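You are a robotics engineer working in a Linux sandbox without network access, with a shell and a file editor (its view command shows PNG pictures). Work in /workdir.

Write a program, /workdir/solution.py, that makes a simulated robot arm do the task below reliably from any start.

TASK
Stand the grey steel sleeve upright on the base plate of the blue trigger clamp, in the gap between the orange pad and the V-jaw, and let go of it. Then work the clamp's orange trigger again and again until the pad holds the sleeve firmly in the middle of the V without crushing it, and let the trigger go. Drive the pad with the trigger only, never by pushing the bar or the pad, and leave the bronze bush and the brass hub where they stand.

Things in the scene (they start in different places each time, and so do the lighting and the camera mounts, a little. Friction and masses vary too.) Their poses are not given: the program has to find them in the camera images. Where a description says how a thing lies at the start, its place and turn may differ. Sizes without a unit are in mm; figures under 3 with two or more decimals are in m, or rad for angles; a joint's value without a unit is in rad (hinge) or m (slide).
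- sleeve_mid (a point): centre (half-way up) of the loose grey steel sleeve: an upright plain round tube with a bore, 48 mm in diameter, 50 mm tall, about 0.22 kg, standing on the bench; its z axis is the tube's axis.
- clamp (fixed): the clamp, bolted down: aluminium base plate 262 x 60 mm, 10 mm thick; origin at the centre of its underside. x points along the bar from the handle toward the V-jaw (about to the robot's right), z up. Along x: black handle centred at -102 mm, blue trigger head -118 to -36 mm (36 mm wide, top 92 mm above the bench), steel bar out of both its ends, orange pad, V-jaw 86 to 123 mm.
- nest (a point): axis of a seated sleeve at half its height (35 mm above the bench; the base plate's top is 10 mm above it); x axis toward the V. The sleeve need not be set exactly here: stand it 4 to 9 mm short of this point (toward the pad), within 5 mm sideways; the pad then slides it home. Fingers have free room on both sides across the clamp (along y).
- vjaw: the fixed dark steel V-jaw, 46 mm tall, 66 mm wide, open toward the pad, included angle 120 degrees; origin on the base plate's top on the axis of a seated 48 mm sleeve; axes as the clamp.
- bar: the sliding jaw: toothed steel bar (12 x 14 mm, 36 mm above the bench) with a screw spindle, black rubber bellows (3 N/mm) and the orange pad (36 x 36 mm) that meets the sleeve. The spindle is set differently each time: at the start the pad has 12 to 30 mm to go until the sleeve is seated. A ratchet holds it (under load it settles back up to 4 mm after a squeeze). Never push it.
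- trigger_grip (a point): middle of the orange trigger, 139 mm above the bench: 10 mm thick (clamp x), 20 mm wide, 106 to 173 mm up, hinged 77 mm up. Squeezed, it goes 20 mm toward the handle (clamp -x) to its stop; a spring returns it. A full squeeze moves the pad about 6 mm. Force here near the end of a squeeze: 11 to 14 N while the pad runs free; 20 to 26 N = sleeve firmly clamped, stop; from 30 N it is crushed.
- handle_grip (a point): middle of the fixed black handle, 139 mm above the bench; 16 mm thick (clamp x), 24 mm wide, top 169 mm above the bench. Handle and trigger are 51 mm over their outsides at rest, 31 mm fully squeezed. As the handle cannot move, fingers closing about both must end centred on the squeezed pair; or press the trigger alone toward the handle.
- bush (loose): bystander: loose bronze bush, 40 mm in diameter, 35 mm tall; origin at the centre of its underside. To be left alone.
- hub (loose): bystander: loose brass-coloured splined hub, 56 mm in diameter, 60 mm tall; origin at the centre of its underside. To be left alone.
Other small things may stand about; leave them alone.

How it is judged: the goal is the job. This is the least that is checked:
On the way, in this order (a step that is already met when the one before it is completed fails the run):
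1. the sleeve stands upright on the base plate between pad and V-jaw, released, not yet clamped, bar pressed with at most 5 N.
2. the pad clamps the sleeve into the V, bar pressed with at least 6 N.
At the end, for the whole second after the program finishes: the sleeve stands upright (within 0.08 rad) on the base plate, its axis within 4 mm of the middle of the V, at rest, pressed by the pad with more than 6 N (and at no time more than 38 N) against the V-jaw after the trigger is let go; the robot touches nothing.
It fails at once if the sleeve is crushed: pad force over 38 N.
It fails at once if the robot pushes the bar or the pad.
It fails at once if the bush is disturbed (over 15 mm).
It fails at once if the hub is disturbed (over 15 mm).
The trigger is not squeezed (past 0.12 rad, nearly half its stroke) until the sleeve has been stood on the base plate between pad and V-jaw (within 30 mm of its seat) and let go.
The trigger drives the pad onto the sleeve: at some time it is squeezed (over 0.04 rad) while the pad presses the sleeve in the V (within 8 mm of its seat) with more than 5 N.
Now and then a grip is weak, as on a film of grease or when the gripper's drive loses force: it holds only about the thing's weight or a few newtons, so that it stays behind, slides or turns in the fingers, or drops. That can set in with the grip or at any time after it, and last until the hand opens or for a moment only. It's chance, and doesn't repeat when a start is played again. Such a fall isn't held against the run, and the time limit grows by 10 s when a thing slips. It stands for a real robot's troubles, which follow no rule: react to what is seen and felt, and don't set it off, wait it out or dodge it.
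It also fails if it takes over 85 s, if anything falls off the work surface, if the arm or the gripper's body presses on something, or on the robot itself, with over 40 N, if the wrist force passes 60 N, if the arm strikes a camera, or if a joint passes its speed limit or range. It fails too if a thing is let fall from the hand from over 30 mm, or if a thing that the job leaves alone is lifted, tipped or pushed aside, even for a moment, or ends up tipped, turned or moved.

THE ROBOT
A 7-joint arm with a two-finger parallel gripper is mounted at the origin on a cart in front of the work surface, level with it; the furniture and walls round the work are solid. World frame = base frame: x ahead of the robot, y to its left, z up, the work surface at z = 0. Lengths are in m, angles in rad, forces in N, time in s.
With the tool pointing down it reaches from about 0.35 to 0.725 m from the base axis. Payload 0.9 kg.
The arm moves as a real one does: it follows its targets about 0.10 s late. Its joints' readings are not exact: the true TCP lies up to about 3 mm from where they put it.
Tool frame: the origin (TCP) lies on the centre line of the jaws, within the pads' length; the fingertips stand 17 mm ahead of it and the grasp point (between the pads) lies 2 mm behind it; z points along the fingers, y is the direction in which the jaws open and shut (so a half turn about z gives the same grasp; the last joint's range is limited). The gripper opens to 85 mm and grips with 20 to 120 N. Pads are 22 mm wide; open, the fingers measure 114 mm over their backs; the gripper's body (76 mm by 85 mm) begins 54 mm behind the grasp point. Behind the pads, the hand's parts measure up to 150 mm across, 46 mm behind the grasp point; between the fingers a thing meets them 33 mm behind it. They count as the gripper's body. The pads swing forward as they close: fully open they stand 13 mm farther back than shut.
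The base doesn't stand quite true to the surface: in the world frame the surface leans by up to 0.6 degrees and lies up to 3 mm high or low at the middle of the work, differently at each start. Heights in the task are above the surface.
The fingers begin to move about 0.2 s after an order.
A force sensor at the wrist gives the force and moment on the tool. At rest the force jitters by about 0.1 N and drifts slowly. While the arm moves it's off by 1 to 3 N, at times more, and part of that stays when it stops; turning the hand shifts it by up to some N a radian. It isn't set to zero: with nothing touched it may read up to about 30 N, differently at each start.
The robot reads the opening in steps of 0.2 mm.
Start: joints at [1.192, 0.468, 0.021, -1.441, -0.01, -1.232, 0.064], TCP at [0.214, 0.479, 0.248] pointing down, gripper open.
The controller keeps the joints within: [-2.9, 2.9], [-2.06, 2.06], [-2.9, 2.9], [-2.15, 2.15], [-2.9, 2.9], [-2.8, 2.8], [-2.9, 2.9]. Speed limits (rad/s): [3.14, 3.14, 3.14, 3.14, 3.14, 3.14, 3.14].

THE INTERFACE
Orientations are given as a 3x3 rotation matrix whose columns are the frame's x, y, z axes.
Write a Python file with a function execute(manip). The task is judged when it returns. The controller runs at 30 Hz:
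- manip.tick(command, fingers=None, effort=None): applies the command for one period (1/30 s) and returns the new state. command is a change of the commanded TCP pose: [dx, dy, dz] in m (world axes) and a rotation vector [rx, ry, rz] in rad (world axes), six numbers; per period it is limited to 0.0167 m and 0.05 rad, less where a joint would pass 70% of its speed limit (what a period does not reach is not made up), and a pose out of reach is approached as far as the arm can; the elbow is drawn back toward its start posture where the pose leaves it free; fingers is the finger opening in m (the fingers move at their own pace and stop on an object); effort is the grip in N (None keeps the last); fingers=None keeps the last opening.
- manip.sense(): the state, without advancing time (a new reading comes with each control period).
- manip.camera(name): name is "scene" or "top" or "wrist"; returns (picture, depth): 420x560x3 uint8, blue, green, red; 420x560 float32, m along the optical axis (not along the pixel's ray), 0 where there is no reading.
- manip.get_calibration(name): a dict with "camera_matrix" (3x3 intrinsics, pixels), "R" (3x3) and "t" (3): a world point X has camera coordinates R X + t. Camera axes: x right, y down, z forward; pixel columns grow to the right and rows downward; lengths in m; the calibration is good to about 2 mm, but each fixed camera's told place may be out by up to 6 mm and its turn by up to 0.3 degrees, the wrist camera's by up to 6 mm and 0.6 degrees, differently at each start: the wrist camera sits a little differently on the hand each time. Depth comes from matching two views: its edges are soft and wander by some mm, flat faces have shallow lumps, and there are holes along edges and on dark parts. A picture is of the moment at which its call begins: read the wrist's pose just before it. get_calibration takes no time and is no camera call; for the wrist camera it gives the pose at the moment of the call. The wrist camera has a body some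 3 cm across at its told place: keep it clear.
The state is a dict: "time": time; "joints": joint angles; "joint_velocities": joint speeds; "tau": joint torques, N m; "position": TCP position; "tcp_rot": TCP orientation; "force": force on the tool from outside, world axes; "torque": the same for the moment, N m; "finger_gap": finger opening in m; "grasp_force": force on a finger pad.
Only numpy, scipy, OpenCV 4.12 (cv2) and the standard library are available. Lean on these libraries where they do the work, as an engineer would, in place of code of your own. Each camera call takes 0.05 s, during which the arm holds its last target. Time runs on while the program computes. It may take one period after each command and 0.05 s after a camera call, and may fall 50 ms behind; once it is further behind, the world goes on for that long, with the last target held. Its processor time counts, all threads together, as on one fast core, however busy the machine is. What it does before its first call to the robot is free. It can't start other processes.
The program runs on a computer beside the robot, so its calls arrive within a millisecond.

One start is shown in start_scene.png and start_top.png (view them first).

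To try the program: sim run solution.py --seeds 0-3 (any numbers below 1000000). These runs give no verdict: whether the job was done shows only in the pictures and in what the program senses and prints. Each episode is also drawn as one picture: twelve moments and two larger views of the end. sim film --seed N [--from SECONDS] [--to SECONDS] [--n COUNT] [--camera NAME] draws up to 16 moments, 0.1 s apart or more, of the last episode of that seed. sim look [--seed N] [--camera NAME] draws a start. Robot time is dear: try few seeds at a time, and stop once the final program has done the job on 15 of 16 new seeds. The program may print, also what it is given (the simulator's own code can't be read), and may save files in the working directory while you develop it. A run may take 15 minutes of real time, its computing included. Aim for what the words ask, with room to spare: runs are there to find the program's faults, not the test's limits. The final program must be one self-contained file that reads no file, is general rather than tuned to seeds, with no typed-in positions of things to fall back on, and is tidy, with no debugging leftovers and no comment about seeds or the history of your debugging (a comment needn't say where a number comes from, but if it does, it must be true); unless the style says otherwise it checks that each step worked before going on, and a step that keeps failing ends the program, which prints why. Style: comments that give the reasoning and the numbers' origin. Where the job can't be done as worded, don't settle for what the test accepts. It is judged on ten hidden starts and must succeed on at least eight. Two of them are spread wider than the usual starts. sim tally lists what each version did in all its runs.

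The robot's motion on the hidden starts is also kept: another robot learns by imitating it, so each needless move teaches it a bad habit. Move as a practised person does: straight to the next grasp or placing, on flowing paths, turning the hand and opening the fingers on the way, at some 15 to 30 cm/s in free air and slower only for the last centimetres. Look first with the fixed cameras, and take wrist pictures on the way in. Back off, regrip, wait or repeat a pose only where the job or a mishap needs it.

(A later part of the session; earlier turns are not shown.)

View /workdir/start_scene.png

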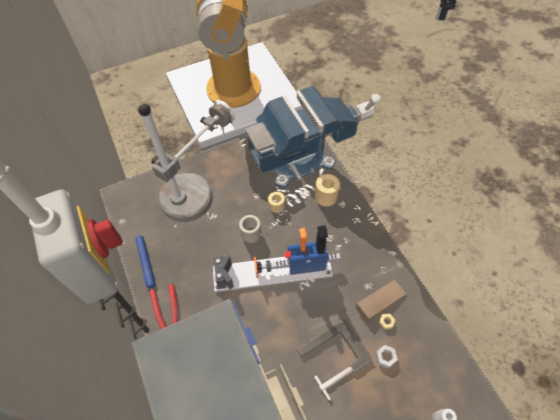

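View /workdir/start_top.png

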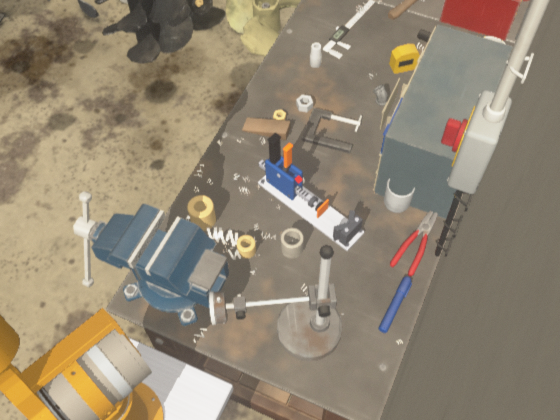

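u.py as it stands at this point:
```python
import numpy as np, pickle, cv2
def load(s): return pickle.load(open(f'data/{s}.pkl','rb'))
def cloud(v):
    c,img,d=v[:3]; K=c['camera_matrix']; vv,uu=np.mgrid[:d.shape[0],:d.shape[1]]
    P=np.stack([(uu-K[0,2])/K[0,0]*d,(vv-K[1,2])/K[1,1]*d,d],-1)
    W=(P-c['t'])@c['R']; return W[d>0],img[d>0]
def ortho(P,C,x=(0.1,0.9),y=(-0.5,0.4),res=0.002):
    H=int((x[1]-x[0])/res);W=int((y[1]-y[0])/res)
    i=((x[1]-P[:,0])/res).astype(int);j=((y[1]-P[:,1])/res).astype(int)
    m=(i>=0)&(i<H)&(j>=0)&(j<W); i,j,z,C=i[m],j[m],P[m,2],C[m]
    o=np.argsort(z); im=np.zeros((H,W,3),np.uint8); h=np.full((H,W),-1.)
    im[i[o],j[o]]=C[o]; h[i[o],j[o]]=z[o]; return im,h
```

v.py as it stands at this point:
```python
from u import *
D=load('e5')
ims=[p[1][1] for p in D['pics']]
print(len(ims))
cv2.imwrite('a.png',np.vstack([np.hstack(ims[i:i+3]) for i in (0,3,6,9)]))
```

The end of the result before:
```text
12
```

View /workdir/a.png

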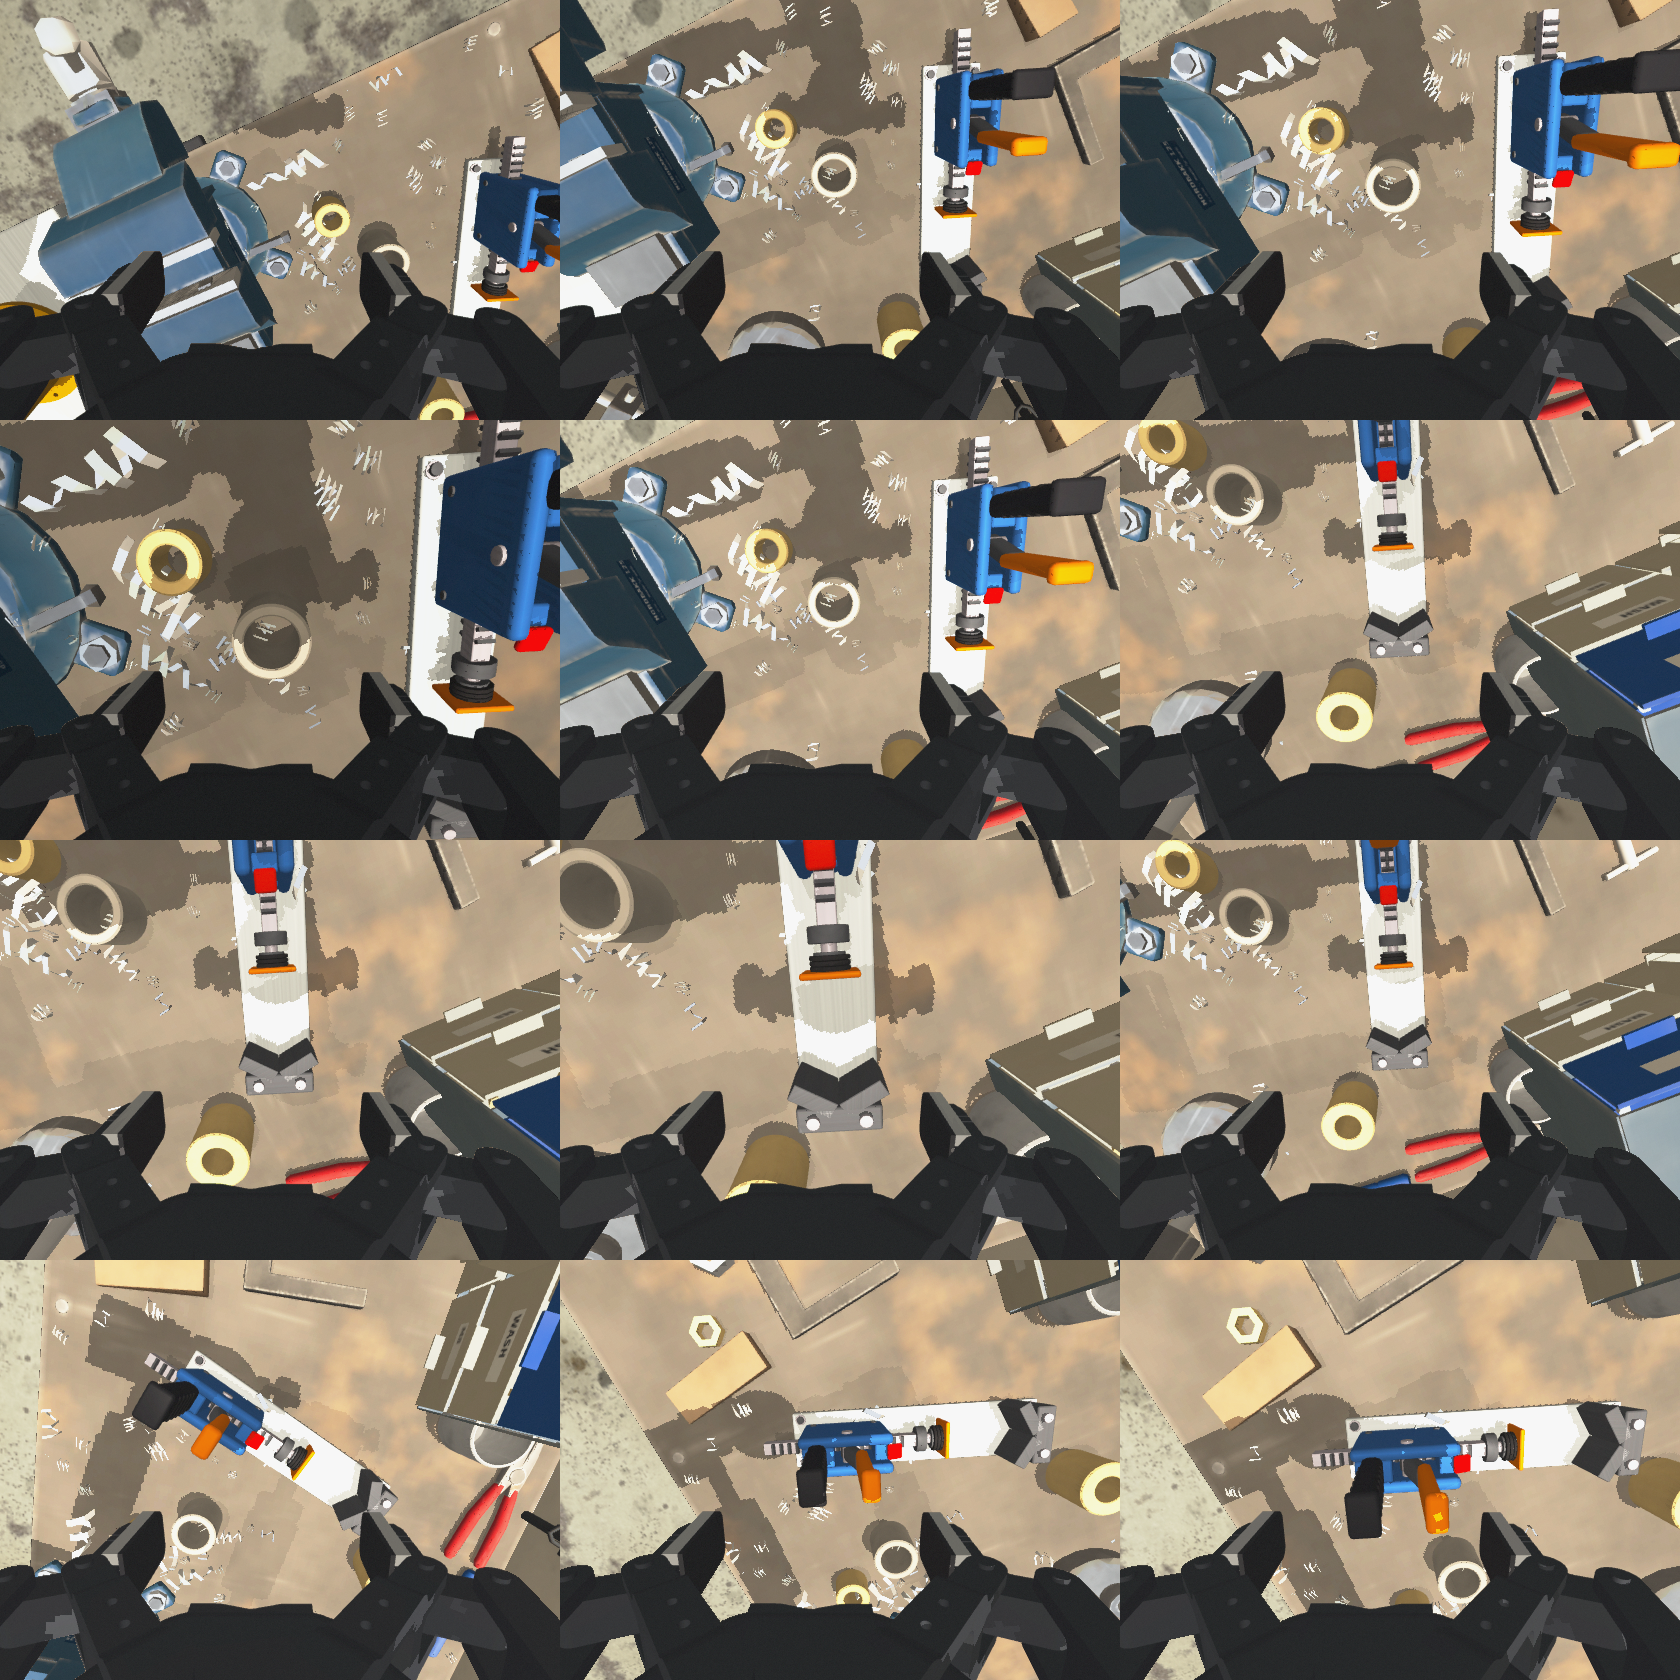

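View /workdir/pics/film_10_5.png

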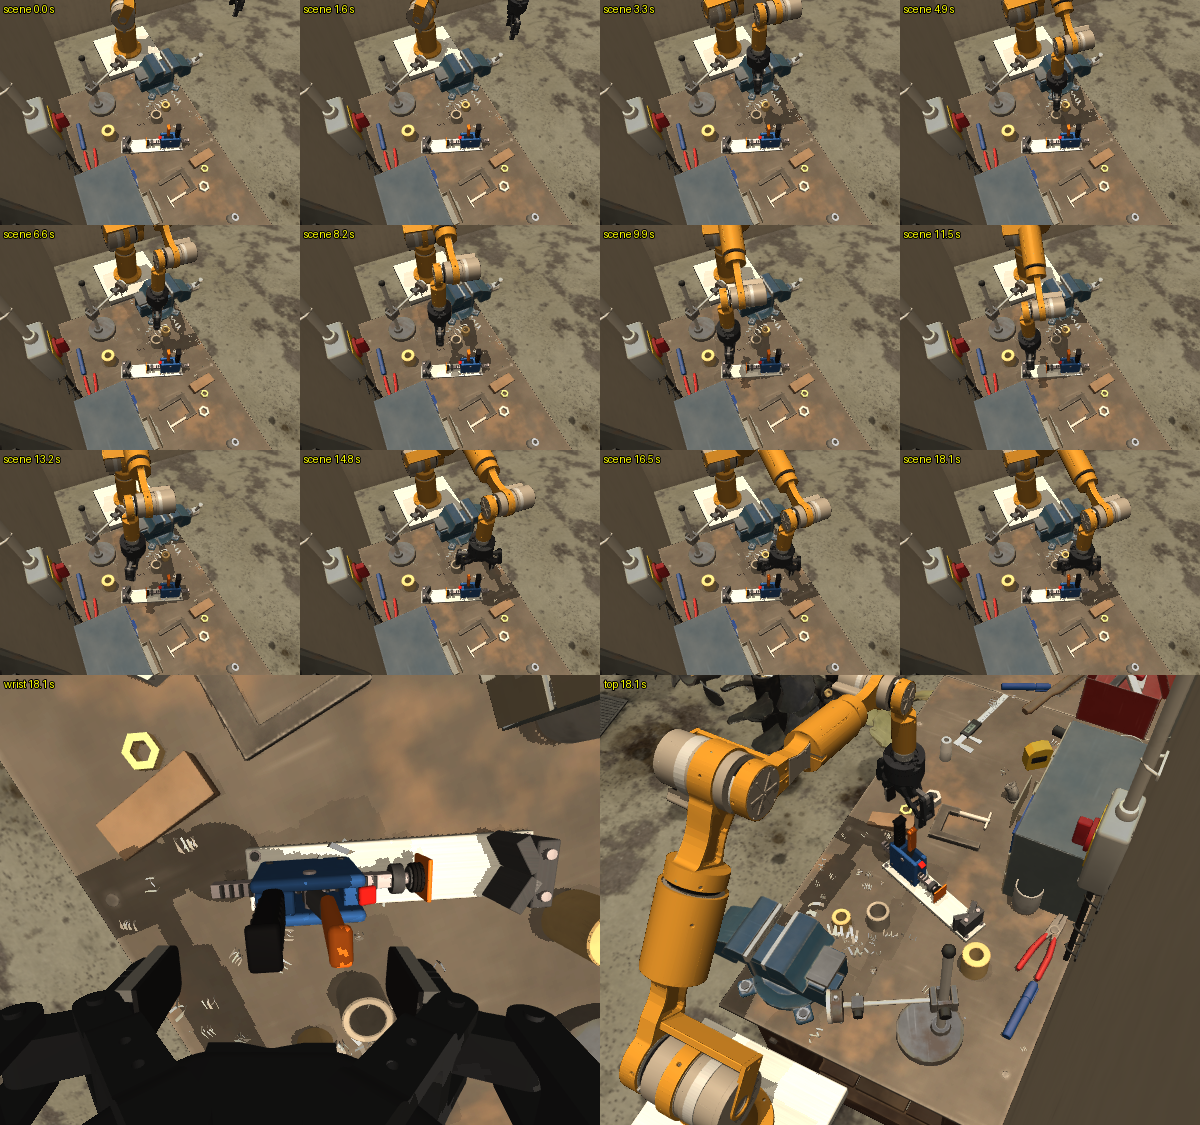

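```bash
cd /workdir; cat > v.py <<'E'
from u import *
import matplotlib
E
python3 v.py; cat > v.py <<'E'
from u import *
D=load('e5'); o=D['o'];yaw=D['yaw']+np.radians(2.3); R=np.array([[np.cos(yaw),-np.sin(yaw),0],[np.sin(yaw),np.cos(yaw),0],[0,0,1]])
rows=[]
for k in (7,5,11):
    P,C=cloud(D['pics'][k][1]); T=(P-np.r_[o,0])@R*1000
    m=(abs(T[:,0])<150)&(abs(T[:,1])<45)&(T[:,2]<182); T=T[m];C=C[m]
    a=np.full((560,1900,3),255,np.uint8)
    for t in T[np.argsort(T[:,2])]:
        col=cv2.applyColorMap(np.uint8([[np.clip(t[2]/70*255,0,255)]]),cv2.COLORMAP_TURBO)[0,0]
        cv2.circle(a,(int(600+t[0]*4),int(280-t[1]*4)),1,col.tolist(),-1)
    for t,c in zip(T,C):
        if abs(t[1])<9: cv2.circle(a,(int(1560+t[0]*2.5),int(500-t[2]*2.5)),1,(c*.8).tolist(),-1)
    for x in(-131,-118,-36,86,123,131): cv2.line(a,(600+x*4,100),(600+x*4,460),(0,0,0))
    for y in(-30,0,30): cv2.line(a,(0,280+y*4),(1200,280+y*4),(0,0,0))
    for x in(-110,-94,-59,86): cv2.line(a,(int(1560+x*2.5),0),(int(1560+x*2.5),560),(0,200,0))
    for z in(0,10,56,92,139,169): cv2.line(a,(1230,int(500-z*2.5)),(1900,int(500-z*2.5)),(0,200,0))
    rows.append(a)
cv2.imwrite('a.png',np.vstack(rows))
E
python3 v.py
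```

View /workdir/a.png

```text
Traceback (most recent call last):
  File "/workdir/v.py", line 2, in <module>
    import matplotlib
ModuleNotFoundError: No module named 'matplotlib'
```

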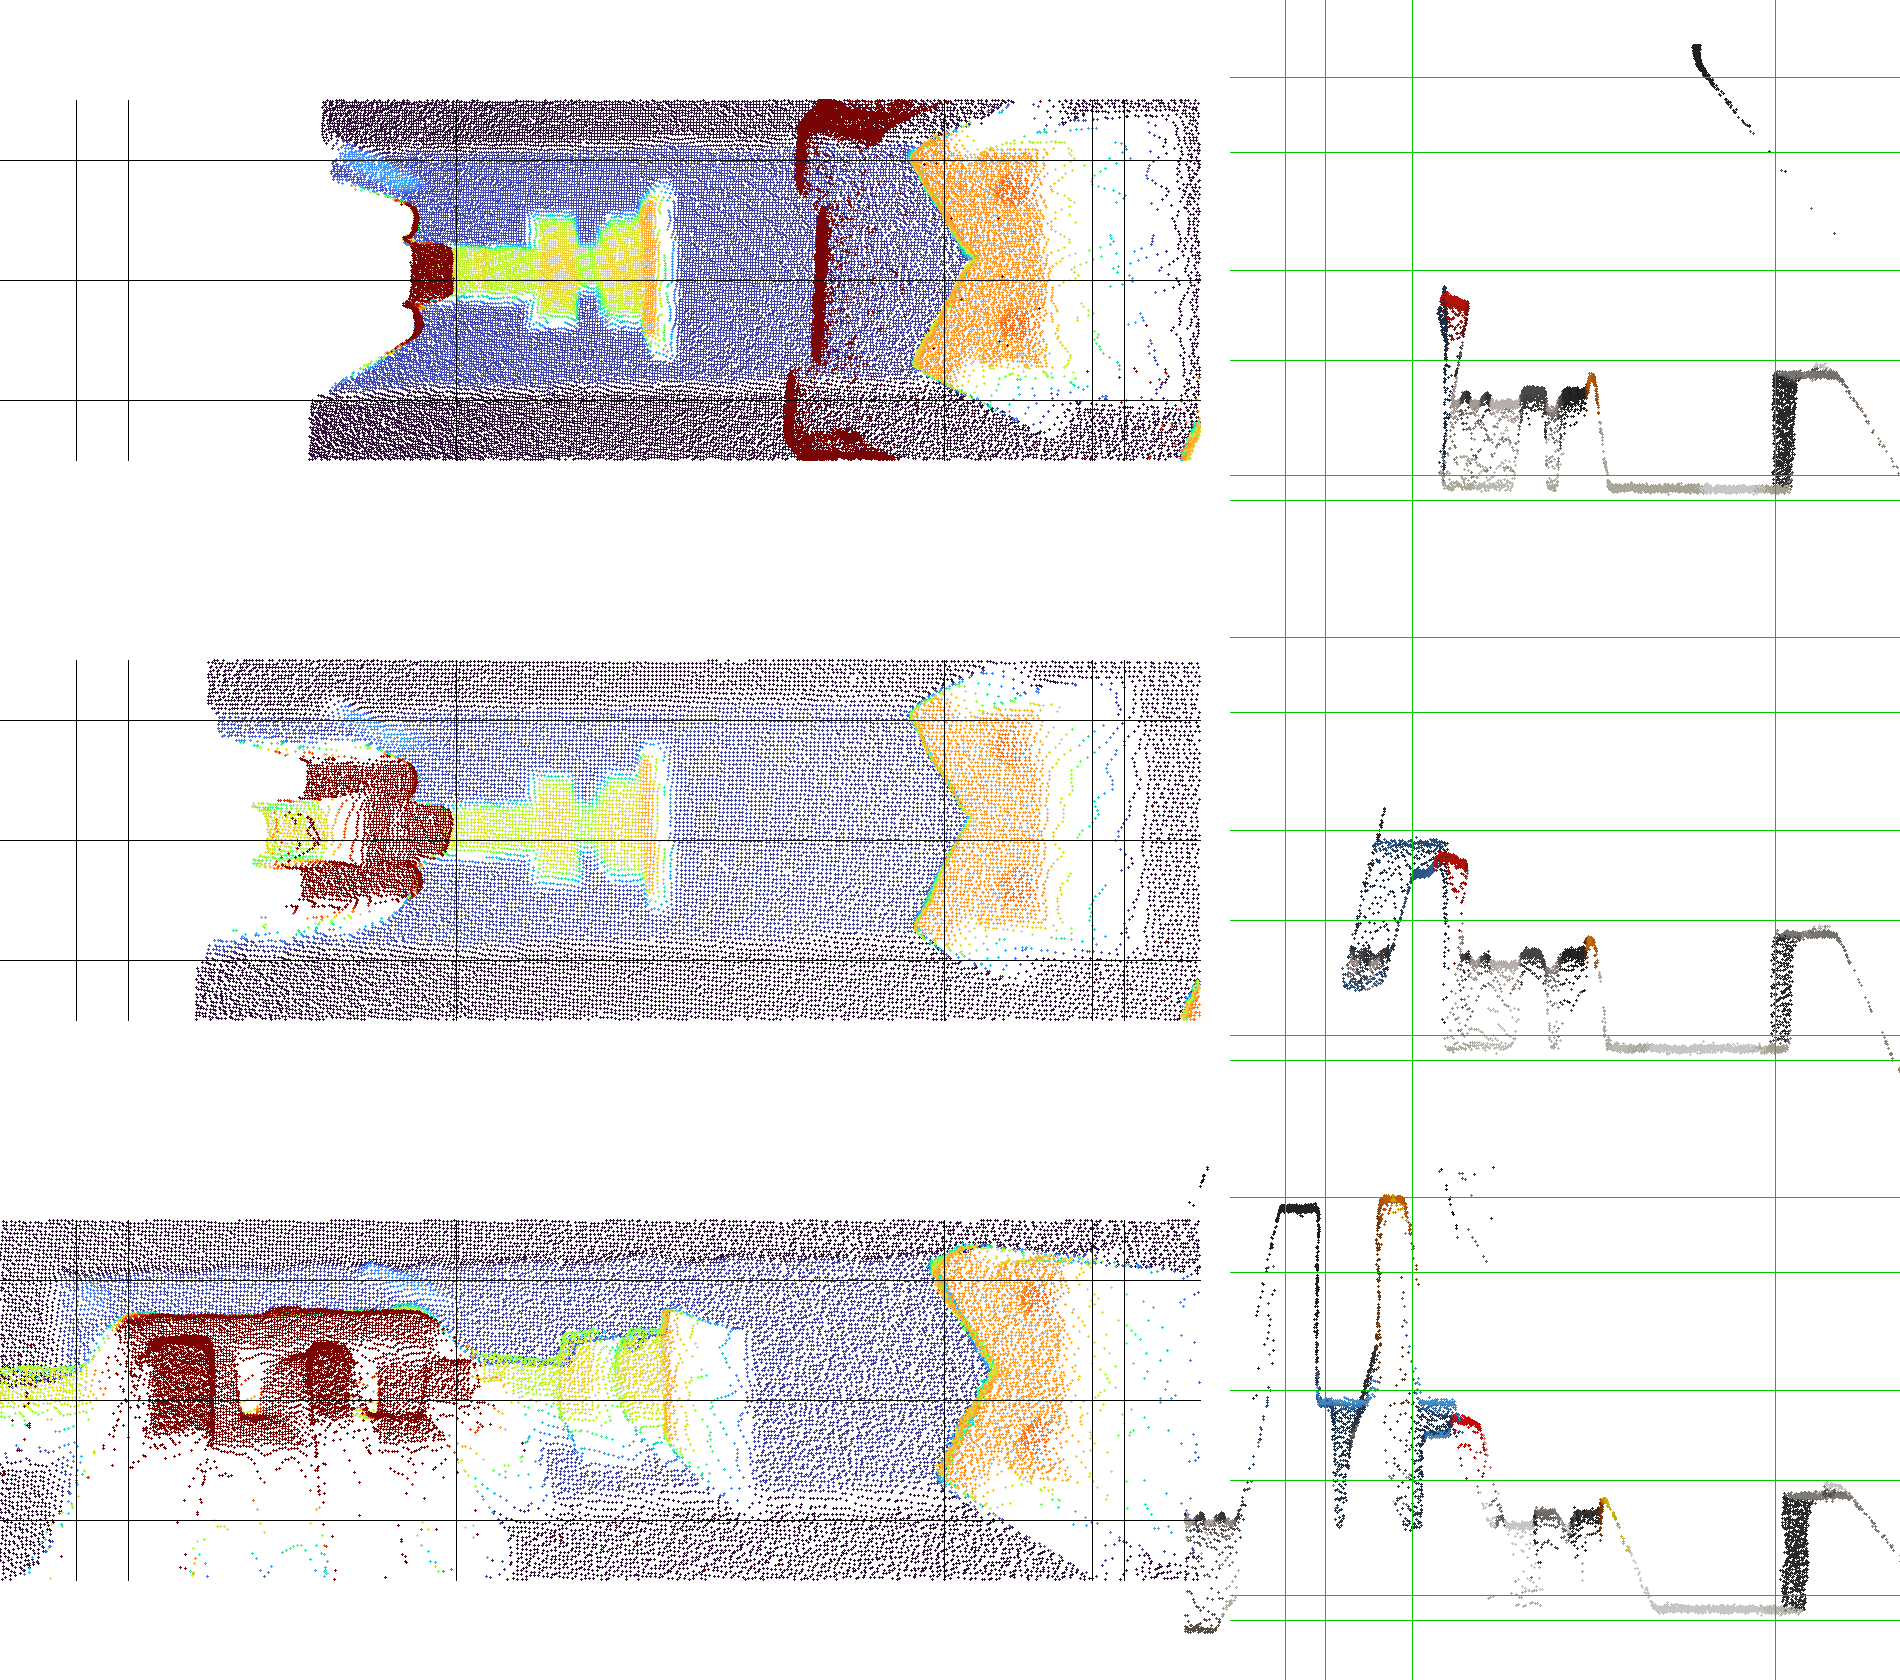

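```bash
cd /workdir; cat > v.py <<'E'
from u import *
from scipy.optimize import least_squares
for s in [f's{i}' for i in range(8)]:
    d=load(s); P,C=cloud(d['wrist']); st=d['state']; T=(P-st['position'])@st['tcp_rot']*1000
    T=T[np.linalg.norm(T,axis=1)<130]; x,y,z=T.T
    m=(z>-26)&(z<-6)&(abs(x)<5)
    a,b=np.median(y[m&(y>32)&(y<53)]),np.median(y[m&(y<-32)&(y>-53)]); y0=(a+b)/2; y=y-y0
    m=(z>-26)&(z<-6)&(abs(y)>44.5)&(abs(y)<48); x0=np.median(x[m]); x=x-x0+11
    m=(z>-62)&(z<-42)&(abs(y)>54)&(abs(y)<61)&(x>-3)&(x<5)
    print(s,(a-b).round(2),y0.round(2),x0.round(2),m.sum(),np.median(z[m&(y>0)]).round(2),np.median(z[m&(y<0)]).round(2), end=' ')
    m=(abs(abs(y)-42.9)<1)&(abs(x)<8)&(z>-40)&(z<15)&(x>2)
    print(np.percentile(z[m],[2,50,97]).round(1))
# kinematics
D=load('e5'); L=D['log'][::10]
from scipy.spatial.transform import Rotation as Ro
def fk(q,p):
    R=np.eye(3);x=np.array([0,0,p[0]]); out=[x]
    for i,(ax,sg) in enumerate(zip('zyzyzyz',[1,1,1,-1,1,-1,1])):
        R=R@Ro.from_euler(ax,sg*q[i]).as_matrix()
        if i in(1,3,5): x=x+R[:,2]*p[(i+1)//2]; out.append(x)
    return out
r=least_squares(lambda p:np.concatenate([fk(s['joints'],p)[-1]-s['position'] for _,s in L]),[.3,.4,.4,.3]); print(r.x,abs(r.fun).max())
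E
python3 v.py
```

```text
s0 85.5 2.09 8.0 1544 -49.55 -50.77 [-36.1 -22.6  -0.8]
s1 85.79 -3.97 8.9 1560 -49.12 -49.37 [-35.2 -20.1  -0.1]
s2 85.43 0.51 6.74 1454 -47.83 -47.25 [-33.1 -20.6   1.7]
s3 85.18 0.34 11.73 1639 -50.76 -51.31 [-36.7 -22.7  -1.8]
s4 85.57 -0.04 12.27 1440 -43.67 -43.68 [-28.3 -15.3   5.7]
s5 85.21 1.22 15.52 1490 -45.72 -45.67 [-31.1 -17.    3.3]
s6 85.2 1.79 11.16 1678 -52.46 -52.97 [-38.1 -25.5  -3.3]
s7 85.56 -1.76 11.17 1599 -49.65 -49.22 [-35.3 -22.4   0.4]
[-2.83090666  0.4318693   0.35002462 -2.81157192] 0.033950014287076835
```

```bash
cd /workdir; cat > p1.py <<'E'
"""Stand the steel sleeve in the trigger clamp, then pump the trigger until it is held.

1. The two fixed cameras give the clamp, the sleeve and a height map of the clutter.
2. The wrist camera, set true against the fingers it sees, refines them on the way in.
3. The sleeve is carried to the gap and lowered until the wrist feels the plate.
4. The fingers close about handle and trigger with the arm at rest, where the wrist
   force is exact, until that force says the sleeve is firmly clamped.

Lengths are in m, angles in rad, forces in N. Sizes are the task's unless marked "measured".
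"""
import cv2
import numpy as np
from scipy import interpolate, ndimage, optimize
from scipy.spatial.transform import Rotation

DT = 1 / 30
UP = np.array([0.0, 0.0, 1.0])

SLEEVE_RADIUS, SLEEVE_HEIGHT = 0.024, 0.050
RIM_RADIUS = 0.0215       # middle of the wall; the bore is 38 mm across (measured)
PLATE_TOP = 0.010
V_APEX = 0.1017           # clamp x where the V's faces meet (measured)
NEST = V_APEX - SLEEVE_RADIUS / np.sin(np.pi / 3)
TRIGGER_REST = -0.064     # clamp x of the trigger's middle: handle's back -110 + 51 - 5 mm


class Failure(Exception):
    """A step that cannot be completed; the message says why."""


def turn(yaw):
    return Rotation.from_rotvec(yaw * UP).as_matrix()


def wrap(angle):
    return (angle + np.pi) % (2 * np.pi) - np.pi


def ease(u):
    u = np.clip(u, 0, 1)
    return u * u * (3 - 2 * u)


# ---------------------------------------------------------------- pictures

class View:
    """One picture with its depth and the camera's pose at that moment."""

    def __init__(self, manip, name, mount_error=np.zeros(3)):
        state, calibration = manip.sense(), manip.get_calibration(name)
        self.image, self.depth = manip.camera(name)
        self.tcp, self.tcp_rot = state["position"], state["tcp_rot"]
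        self.K, self.R = calibration["camera_matrix"], calibration["R"]
        self.eye = -self.R.T @ calibration["t"] - self.tcp_rot @ mount_error

    def project(self, points):
        """Pixel columns, rows and depths of world points."""
        c = (points - self.eye) @ (self.K @ self.R).T
        return c[..., 0] / c[..., 2], c[..., 1] / c[..., 2], c[..., 2]

    def cloud(self, step=1):
        """World points of every step-th pixel, with their HSV colours."""
        v, u = np.nonzero(self.depth[::step, ::step] > 0)
        v, u = v * step, u * step
        rays = np.c_[u, v, np.ones(len(u))] @ np.linalg.inv(self.K @ self.R).T
        hsv = cv2.cvtColor(self.image, cv2.COLOR_BGR2HSV)
        return self.eye + rays * self.depth[v, u, None], hsv[v, u]

    def tool_cloud(self, step=1):
        return (self.cloud(step)[0] - self.tcp) @ self.tcp_rot


def is_orange(hsv):
    """Pad and trigger measure hue 9-17 and saturation over 140; brass stays under 125."""
    return (hsv[:, 0] > 4) & (hsv[:, 0] < 19) & (hsv[:, 1] > 130)


def find_mount_error(view):
    """How far the wrist camera's points are shifted in the tool frame.

    The open fingers are a gauge: the pads' inner faces are symmetric about y = 0, their
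    sides lie at x = 11 mm, and a face of each knuckle lies at z = -48 mm (measured).
    """
    points = view.tool_cloud()
    x, y, z = points[np.linalg.norm(points, axis=1) < 0.11].T

    def middle(values):
        if len(values) < 30:
            raise Failure("the wrist camera does not show the open fingers")
        return np.median(values)

    pads = (z > -0.026) & (z < -0.006)
    inner = pads & (np.abs(x) < 0.005) & (np.abs(np.abs(y) - 0.043) < 0.010)
    dy = (middle(y[inner & (y > 0)]) + middle(y[inner & (y < 0)])) / 2
    out = np.abs(y - dy)
    dx = middle(x[pads & (out > 0.0445) & (out < 0.048)]) - 0.011
    knuckle = (np.abs(z + 0.050) < 0.011) & (out > 0.054) & (out < 0.061) & (np.abs(x - dx) < 0.004)
    return np.array([dx, dy, middle(z[knuckle]) + 0.048])


# ---------------------------------------------------------------- the clamp

def clamp_faces():
    """Flat faces of the clamp as (centre, normal, in-plane axes, half sizes).

    Each is trimmed by a few mm, since the depth is soft along edges.
    """
    X, Y, Z = np.eye(3)
    faces = [((0.030, 0, PLATE_TOP), Z, X, 0.050, 0.025),      # plate
             ((0.111, 0, 0.056), Z, X, 0.007, 0.020),          # top of the V-jaw
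             ((-0.102, 0, 0.169), Z, X, 0.005, 0.009),         # top of the handle
             ((-0.094, 0, 0.132), X, Y, 0.009, 0.032),         # handle, toward the trigger
             ((-0.110, 0, 0.132), -X, Y, 0.009, 0.032)]        # handle, back
    for side in (-1, 1):
        along = np.array([-0.5, side * np.sqrt(0.75), 0])      # outward along one V face
        faces += [(V_APEX * X + 0.015 * along + 0.033 * Z,
                   np.array([-np.sqrt(0.75), -side * 0.5, 0]), along, 0.012, 0.017),
                  ((-0.077, side * 0.018, 0.052), side * Y, X, 0.035, 0.032),   # head, side
                  ((-0.036, side * 0.011, 0.062), X, Y, 0.003, 0.022),          # head, front
                  ((-0.102, side * 0.012, 0.132), side * Y, X, 0.005, 0.032),   # handle, side
                  ((0.025, side * 0.030, 0.005), side * Y, X, 0.055, 0.002)]    # plate, edge
    return [(np.array(c), n, np.array([a, np.cross(n, a)]), np.array(half))
            for c, n, a, *half in faces]


class Clamp:
    """The clamp's pose, improved by each wrist picture that shows some of it."""

    FACES = clamp_faces()

    def __init__(self, origin, yaw):
        self.origin, self.yaw = origin, yaw
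        self.doubt = np.array([0.008, 0.008, 0.005, 0.05])     # x, y, z, yaw in its own frame

    def world(self, x, y, z):
        return self.origin + turn(self.yaw) @ [x, y, z]

    def local(self, points):
        return (points - self.origin) @ turn(self.yaw)

    def refine(self, view):
        """Point-to-plane fit of the faces; what the picture doesn't show stays as it was."""
        points = self.local(view.cloud(2)[0])
        points = points[np.all(np.abs(points - [0, 0, 0.085]) < [0.14, 0.048, 0.095], axis=1)]
        eye = self.local(view.eye)
        # The plate's low edges are blurred into ramps that show from either side.
        faces = [f for f in self.FACES if f[1] @ (eye - f[0]) > 0.004 or f[0][2] < PLATE_TOP]
        prior = np.diag(self.doubt ** -2.0)
        shift = np.zeros(4)
        for gate in (0.012, 0.009, 0.006, 0.004, 0.003, 0.002, 0.002):
            local = (points - shift[:3]) @ turn(shift[3])
            information, pull = prior.copy(), -prior @ shift
            for centre, normal, axes, half in faces:
                miss = local @ normal - centre @ normal
                near = np.flatnonzero(np.abs(miss) < gate)
                near = near[np.all(np.abs((local[near] - centre) @ axes.T) < half, axis=1)]
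                p, miss = local[near], miss[near]
                J = np.c_[np.tile(normal, (len(p), 1)), p[:, 0] * normal[1] - p[:, 1] * normal[0]]
                # A face's points share their lumps: all together count as one 0.5 mm reading.
                w = (1 - (miss / gate) ** 2) ** 2 / (len(p) + 30) / 0.0005 ** 2
                information += J.T @ (w[:, None] * J)
                pull += J.T @ (w * miss)
            shift += np.linalg.solve(information, pull)
        self.origin, self.yaw = self.world(*shift[:3]), self.yaw + shift[3]
        # Arm and camera err differently at the next pose, so some doubt always remains.
        self.doubt = np.hypot(np.sqrt(np.diag(np.linalg.inv(information))),
                              [0.0015, 0.0015, 0.0015, 0.008])

    def pad_face(self, view):
        """Clamp x of the pad's face, or None if the picture doesn't show the pad."""
        points, hsv = view.cloud()
        x, y, z = self.local(points[is_orange(hsv)]).T
        top = (x > 0) & (x < 0.065) & (np.abs(y) < 0.016) & (np.abs(z - 0.053) < 0.005)
        return np.median(x[top]) + 0.002 if top.sum() > 15 else None    # 4 mm thick (measured)


# ---------------------------------------------------------------- the bench

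class Bench:
    """What the fixed cameras show: points with their heights above the bench."""

    CELL = 0.004
    CORNER = np.array([0.10, -0.50])      # the mapped area covers the arm's reach
    SHAPE = (190, 270)
    LEVEL = 0.01                          # height step of the clearance maps

    def __init__(self, manip):
        self.views = [View(manip, name) for name in ("top", "scene")]
        clouds = [self.levelled(view) for view in self.views]
        self.points, self.hsv = (np.concatenate(part) for part in zip(*clouds))
        # Soft depth edges leave stray points in the air, and the other camera sees through them.
        self.solid = np.concatenate([~self.seen_through(other, points) for other, (points, _)
                                     in zip(self.views[::-1], clouds)])

    def levelled(self, view):
        """The view's cloud, less the plane of the bench as this camera sees it."""
        points, hsv = view.cloud()
        cells = (points[:, :2] - self.CORNER) / self.CELL
        keep = np.all((cells >= 0) & (cells < self.SHAPE), axis=1) & (points[:, 2] > -0.03)
        points, hsv = points[keep], hsv[keep]
        low = points[(points[:, 2] < 0.025) & (points[:, 0] > 0.3)][::7]
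        A = np.c_[low[:, :2], np.ones(len(low))]
        plane = np.array([0, 0, np.median(low[:, 2])])
        for band in (0.010, 0.006, 0.005):
            on = np.abs(low[:, 2] - A @ plane) < band
            plane = np.linalg.lstsq(A[on], low[on, 2], rcond=None)[0]
        points[:, 2] -= points[:, :2] @ plane[:2] + plane[2]
        return points, hsv

    @staticmethod
    def seen_through(view, points):
        u, v, depth = view.project(points)
        nearest = cv2.erode(view.depth, np.ones((7, 7)))      # allows for the calibration error
        return ndimage.map_coordinates(nearest, [v, u], order=0) > depth + 0.03

    def cells(self, xy):
        index = ((xy - self.CORNER) / self.CELL).astype(int)
        return tuple(np.moveaxis(np.clip(index, 0, np.array(self.SHAPE) - 1), -1, 0))

    def centre(self, flat_index):
        return self.CORNER + (np.array(np.unravel_index(flat_index, self.SHAPE)).T + 0.5) * self.CELL

    def count(self, chosen, outer, inner=0.0):
        """For each cell, how many of the chosen points lie in a ring about it."""
        flat = np.ravel_multi_index(self.cells(self.points[chosen, :2]), self.SHAPE)
        tally = np.bincount(flat, minlength=np.prod(self.SHAPE)).reshape(self.SHAPE)
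        n = int(outer / self.CELL)
        r = self.CELL * np.hypot(*np.mgrid[-n:n + 1, -n:n + 1])
        return cv2.filter2D(tally.astype(np.float32), -1, ((r >= inner) & (r <= outer)) * 1.0,
                            borderType=cv2.BORDER_CONSTANT)

    def find_clamp(self):
        """The trigger is the orange thing above something blue; the pad gives the direction."""
        xy, z = self.points[:, :2], self.points[:, 2]
        hue, saturation, _ = self.hsv.T
        head = (hue > 100) & (hue < 120) & (saturation > 100) & (z > 0.04) & (z < 0.10)
        orange = is_orange(self.hsv)

        def cluster(chosen, weight, name):
            peak = self.centre(np.argmax(self.count(chosen, 0.018) * weight))
            near = xy[chosen][np.linalg.norm(xy[chosen] - peak, axis=1) < 0.025]
            if len(near) < 15:
                raise Failure(f"the fixed cameras do not show the clamp's {name}")
            return near.mean(axis=0)

        trigger = cluster(orange & (z > 0.11) & (z < 0.18), self.count(head, 0.045), "trigger")
        reach = np.linalg.norm(xy - trigger, axis=1)
        pad = cluster(orange & (z > 0.02) & (z < 0.06) & (reach > 0.06) & (reach < 0.13), 1, "pad")
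        along = (pad - trigger) / np.linalg.norm(pad - trigger)
        return Clamp(np.r_[trigger - TRIGGER_REST * along, 0], np.arctan2(along[1], along[0]))

    def find_sleeve(self):
        """Foot of the upright sleeve, or None.

        Depth proposes free-standing grey things of its height; colour, which is much
        sharper, picks the one whose top is a bright ring of the right size.
        """
        z, saturation = self.points[:, 2], self.hsv[:, 1]
        seen = self.count(z > -1, 0.027)
        score = (self.count((z > 0.030) & (z < 0.058) & (saturation < 85), 0.027)
                 - self.count(z > 0.030, 0.040, 0.032) - self.count(z > 0.065, 0.027)) / (seen + 60)
        peaks = np.flatnonzero((score == ndimage.maximum_filter(score, 9)) & (score > 0.1))
        best, found = 0.06, None
        for xy in self.centre(peaks[np.argsort(-score.flat[peaks])[:10]]):
            contrast, centres = map(np.array, zip(*(self.rim(view, xy) for view in self.views)))
            if contrast.mean() > best:
                best, found = contrast.mean(), np.r_[np.average(centres, 0, contrast ** 2), 0]
        return found

    @staticmethod
    def rim(view, guess):
        """Best ring near a guess: (how far it outshines bore and bench, its centre)."""
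        centres = guess + np.mgrid[-8:9, -8:9].reshape(2, -1).T * 0.0018
        angles = np.linspace(0, 2 * np.pi, 20, endpoint=False)
        rings = np.multiply.outer([0.015, RIM_RADIUS, 0.029], np.c_[np.cos(angles), np.sin(angles)])
        xy = centres[:, None, None] + rings
        u, v, _ = view.project(np.concatenate([xy, np.full_like(xy[..., :1], SLEEVE_HEIGHT)], -1))
        # Blue channel: bright on steel, dull on brass.
        light = np.log(ndimage.map_coordinates(view.image[..., 0], [v, u], float, order=1) + 10)
        contrast = np.median(light[:, 1] - np.maximum(light[:, 0], light[:, 2]), axis=1)
        return max(contrast.max(), 0.0), centres[contrast.argmax()]

    def map_clutter(self, clamp, sleeve):
        """For each height, the horizontal distance to everything taller but the sleeve."""
        points = self.points[self.solid & (self.points[:, 2] > 0.012)]
        x, y, _ = clamp.local(points).T
        points = points[((np.abs(x) > 0.145) | (np.abs(y) > 0.040))
                        & (np.linalg.norm(points[:, :2] - sleeve[:2], axis=1) > 0.036)]
        flat = np.ravel_multi_index(self.cells(points[:, :2]), self.SHAPE)
        height = np.zeros(self.SHAPE)
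        np.maximum.at(height.reshape(-1), flat, points[:, 2])
        height = ndimage.rank_filter(height, -3, size=3)       # lone cells are noise
        # The clamp is drawn from its sizes, as its thin parts show badly in depth.
        xy = self.centre(np.arange(height.size))
        x, y, _ = clamp.local(np.c_[xy, np.zeros(len(xy))]).T
        for x0, x1, half_width, top in ((-0.165, 0.040, 0.018, 0.054),     # bar and pad
                                        (0.086, 0.123, 0.033, 0.056),      # V-jaw
                                        (-0.118, -0.028, 0.018, 0.092),    # head
                                        (-0.110, -0.059, 0.012, 0.173)):   # handle and trigger
            inside = ((x > x0) & (x < x1) & (np.abs(y) < half_width)).reshape(self.SHAPE)
            height[inside] = np.maximum(height[inside], top)
        self.room = np.array([
            cv2.distanceTransform((height <= level).astype(np.uint8), cv2.DIST_L2, 5) * self.CELL
            for level in np.arange(50) * self.LEVEL])

    def clearance(self, positions, yaws, parts):
        """Least side room of the hand's parts from whatever reaches to 8 mm below them."""
        x, y, bottom, radius = parts.T
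        c, s = np.cos(yaws)[..., None], np.sin(yaws)[..., None]
        xy = positions[..., None, :2] + np.stack([c * x + s * y, s * x - c * y], axis=-1)
        level = (positions[..., None, 2] + bottom - 0.008) / self.LEVEL
        level = np.clip(level.astype(int), 0, len(self.room) - 1)
        return np.min(self.room[(level, *self.cells(xy))] - radius, axis=-1)


def hand_parts(gap, loaded=False):
    """The hand as upright cylinders: tool x, tool y, bottom above the TCP, radius."""
    parts = [(0, 0, 0.050, 0.048),              # body and wrist
             (0.045, 0.004, 0.100, 0.025),      # camera bracket
             (0.072, 0.008, 0.100, 0.024)]      # camera, 124 mm behind the TCP
    for side in (-1, 1):
        parts += [(0, side * (gap / 2 + 0.005), -0.014, 0.013),     # finger
                  (0, side * (gap / 2 + 0.010), 0.022, 0.018),      # knuckle
                  (0, side * (gap / 4 + 0.035), 0.040, 0.020)]      # linkage, 150 mm across
    return np.array(parts + [(0, 0, -GRASP_HEIGHT, SLEEVE_RADIUS)] * loaded)


GRASP_HEIGHT = 0.034
E
cat > off.py <<'E'
from u import *
class M:
    def __init__(s,D,st=None): s.D=D; s.st=st or D['state']
    def sense(s): return s.st
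    def get_calibration(s,n): return s.D[n][0]
    def camera(s,n): return s.D[n][1:]
E
cat > v.py <<'E'
from off import *
import p1 as c, time
ims=[]
for s in [f's{i}' for i in range(8)]:
    d=load(s); m=M(d); t=time.time()
    b=c.Bench(m); k=b.find_clamp(); 
    old=c.Bench.rim; L=[]
    def rim(v,g): r=old(v,g); L.append((round(r[0],2),g.round(2).tolist())); return r
    b.rim=rim
    sl=b.find_sleeve(); b.map_clutter(k,sl)
    print(s,k.origin.round(3),sl.round(3),c.find_mount_error(c.View(m,'wrist')).round(4),round(time.time()-t,2),[(a[0],b_[0],a[1]) for a,b_ in zip(L[::2],L[1::2])])
    h=(b.room==0).sum(0)[::-1,::-1]; ims.append(cv2.applyColorMap((h*7).clip(0,255).astype(np.uint8),cv2.COLORMAP_TURBO))
cv2.imwrite('a.png',cv2.resize(np.vstack([np.hstack(ims[i:i+3]) for i in (0,3,5)]),None,fx=2.2,fy=2.2,interpolation=0))
D=load('e5'); b=c.Bench(M(D)); k=b.find_clamp(); e=c.find_mount_error(c.View(M(D),'wrist'))
for st,w in D['pics']:
    v=c.View(M({'wrist':w},st),'wrist',e); t=time.time(); k.refine(v); t=time.time()-t
    k2=b.find_clamp(); k2.refine(v)
    print(k.world(c.NEST,0,0).round(4),k.world(-.1,0,0).round(4),round(k.yaw,3),k.doubt.round(4),'|',k2.world(c.NEST,0,0).round(4),round(k2.yaw,3),k.pad_face(v),round(t,3))
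E
python3 v.py
```

View /workdir/a.png

```text
s0 [ 0.568 -0.076  0.   ] [0.487 0.041 0.   ] [-0.003   0.0021 -0.0022] 0.61 [(0.0, np.float64(0.0), [0.53, -0.17]), (np.float64(0.42), np.float64(0.39), [0.49, 0.04]), (np.float64(0.0), 0.0, [0.56, -0.08]), (np.float64(0.0), 0.0, [0.26, -0.25])]
s1 [ 0.594 -0.014  0.   ] [ 0.556 -0.159  0.   ] [-0.0021 -0.004  -0.0012] 0.36 [(np.float64(0.0), np.float64(0.01), [0.65, -0.11]), (np.float64(0.4), np.float64(0.36), [0.55, -0.16]), (np.float64(0.01), 0.0, [0.27, -0.22]), (np.float64(0.03), 0.0, [0.31, -0.21]), (0.0, np.float64(0.06), [0.6, -0.03])]
s2 [ 0.634 -0.005  0.   ] [ 0.516 -0.025  0.   ] [-0.0043  0.0005  0.0005] 0.28 [(np.float64(0.0), np.float64(0.01), [0.64, -0.11]), (np.float64(0.35), np.float64(0.43), [0.51, -0.02]), (np.float64(0.02), 0.0, [0.32, -0.21]), (np.float64(0.0), np.float64(0.01), [0.64, -0.01]), (np.float64(0.0), np.float64(0.01), [0.28, -0.22])]
s3 [ 0.569 -0.034  0.   ] [ 0.407 -0.162  0.   ] [ 0.0007  0.0003 -0.0031] 0.29 [(np.float64(0.0), np.float64(0.0), [0.54, -0.14]), (np.float64(0.4), np.float64(0.4), [0.41, -0.16]), (0.0, 0.0, [0.27, -0.23]), (np.float64(0.0), np.float64(0.01), [0.57, -0.05])]
s4 [ 0.583 -0.153  0.   ] [0.554 0.043 0.   ] [ 0.0013 -0.      0.0045] 0.28 [(np.float64(0.05), np.float64(0.0), [0.53, -0.25]), (np.float64(0.47), np.float64(0.46), [0.56, 0.04]), (np.float64(0.18), np.float64(0.2), [0.45, -0.11]), (np.float64(0.01), 0.0, [0.28, -0.21]), (np.float64(0.0), 0.0, [0.58, -0.17]), (np.float64(0.01), np.float64(0.01), [0.31, -0.21])]
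s5 [ 0.596 -0.126  0.   ] [ 0.487 -0.053  0.   ] [0.0045 0.0012 0.0024] 0.28 [(np.float64(0.48), np.float64(0.45), [0.49, -0.05]), (np.float64(0.03), np.float64(0.01), [0.55, -0.23]), (np.float64(0.01), 0.0, [0.27, -0.23]), (np.float64(0.18), np.float64(0.21), [0.48, -0.27]), (np.float64(0.0), 0.0, [0.59, -0.13]), (np.float64(0.0), np.float64(0.02), [0.35, -0.21])]
s6 [ 0.504 -0.001  0.   ] [ 0.518 -0.25   0.   ] [ 0.0002  0.0018 -0.0047] 0.28 [(np.float64(0.0), np.float64(0.0), [0.54, -0.1]), (np.float64(0.44), np.float64(0.47), [0.51, -0.25]), (np.float64(0.01), 0.0, [0.31, -0.21]), (np.float64(0.19), np.float64(0.18), [0.42, -0.15]), (np.float64(0.01), np.float64(0.0), [0.51, -0.01])]
s7 [ 0.529 -0.071  0.   ] [0.444 0.02  0.   ] [ 0.0002 -0.0018 -0.0014] 0.27 [(np.float64(0.01), np.float64(0.0), [0.47, -0.16]), (np.float64(0.49), np.float64(0.35), [0.44, 0.02]), (np.float64(0.02), np.float64(0.0), [0.53, -0.08]), (np.float64(0.01), 0.0, [0.27, -0.23])]
[ 0.5724 -0.1898 -0.0023] [ 0.6351 -0.0275 -0.0023] -1.939 [0.0019 0.0017 0.0016 0.0118] | [ 0.5724 -0.1898 -0.0023] -1.939 0.022351030151206437 0.017
[ 0.5735 -0.1902 -0.0018] [ 0.6354 -0.0276 -0.0018] -1.935 [0.0017 0.0016 0.0016 0.0095] | [ 0.5738 -0.1902 -0.0017] -1.933 0.022408608592868494 0.018
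[ 0.573  -0.191  -0.0018] [ 0.6349 -0.0284 -0.0018] -1.934 [0.0017 0.0016 0.0016 0.0095] | [ 0.5724 -0.1914 -0.0017] -1.937 0.02171547808466047 0.018
[ 0.5727 -0.1909 -0.0025] [ 0.6344 -0.0282 -0.0025] -1.933 [0.0023 0.0016 0.0016 0.0103] | [ 0.571  -0.1948 -0.0026] -1.935 0.02193925510858706 0.024
[ 0.5731 -0.1912 -0.0018] [ 0.6348 -0.0285 -0.0018] -1.933 [0.0017 0.0016 0.0016 0.0096] | [ 0.5727 -0.1913 -0.0016] -1.936 0.02131067222325357 0.018
[ 0.5735 -0.1907 -0.0029] [ 0.6353 -0.0281 -0.0029] -1.934 [0.0016 0.0016 0.0016 0.0111] | [ 0.5732 -0.1906 -0.0031] -1.943 0.023378193601033354 0.017
[ 0.5732 -0.1907 -0.0032] [ 0.6352 -0.0281 -0.0032] -1.935 [0.0016 0.0016 0.0016 0.0113] | [ 0.5731 -0.1907 -0.0032] -1.938 0.023400901822480426 0.018
[ 0.5729 -0.1906 -0.0033] [ 0.635  -0.0281 -0.0033] -1.936 [0.0015 0.0016 0.0016 0.0114] | [ 0.5727 -0.1906 -0.0032] -1.94 0.023360224606744487 0.022
[ 0.5738 -0.1906 -0.0032] [ 0.6354 -0.0279 -0.0032] -1.932 [0.0016 0.0016 0.0016 0.0117] | [ 0.5739 -0.1906 -0.0031] -1.933 0.023836248337515395 0.019
[ 0.5732 -0.191  -0.0026] [ 0.6348 -0.0283 -0.0026] -1.933 [0.0015 0.0015 0.0016 0.0092] | [ 0.573  -0.191  -0.0025] -1.934 0.021682470806570993 0.019
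[ 0.5721 -0.1908 -0.0028] [ 0.6341 -0.0283 -0.0028] -1.935 [0.0016 0.0015 0.0015 0.0091] | [ 0.5717 -0.1907 -0.0028] -1.938 0.020777473065683588 0.019
[ 0.5716 -0.1905 -0.0029] [ 0.6341 -0.0281 -0.0029] -1.938 [0.0015 0.0015 0.0015 0.0089] | [ 0.5714 -0.1904 -0.0029] -1.94 0.02145797472964011 0.021
```

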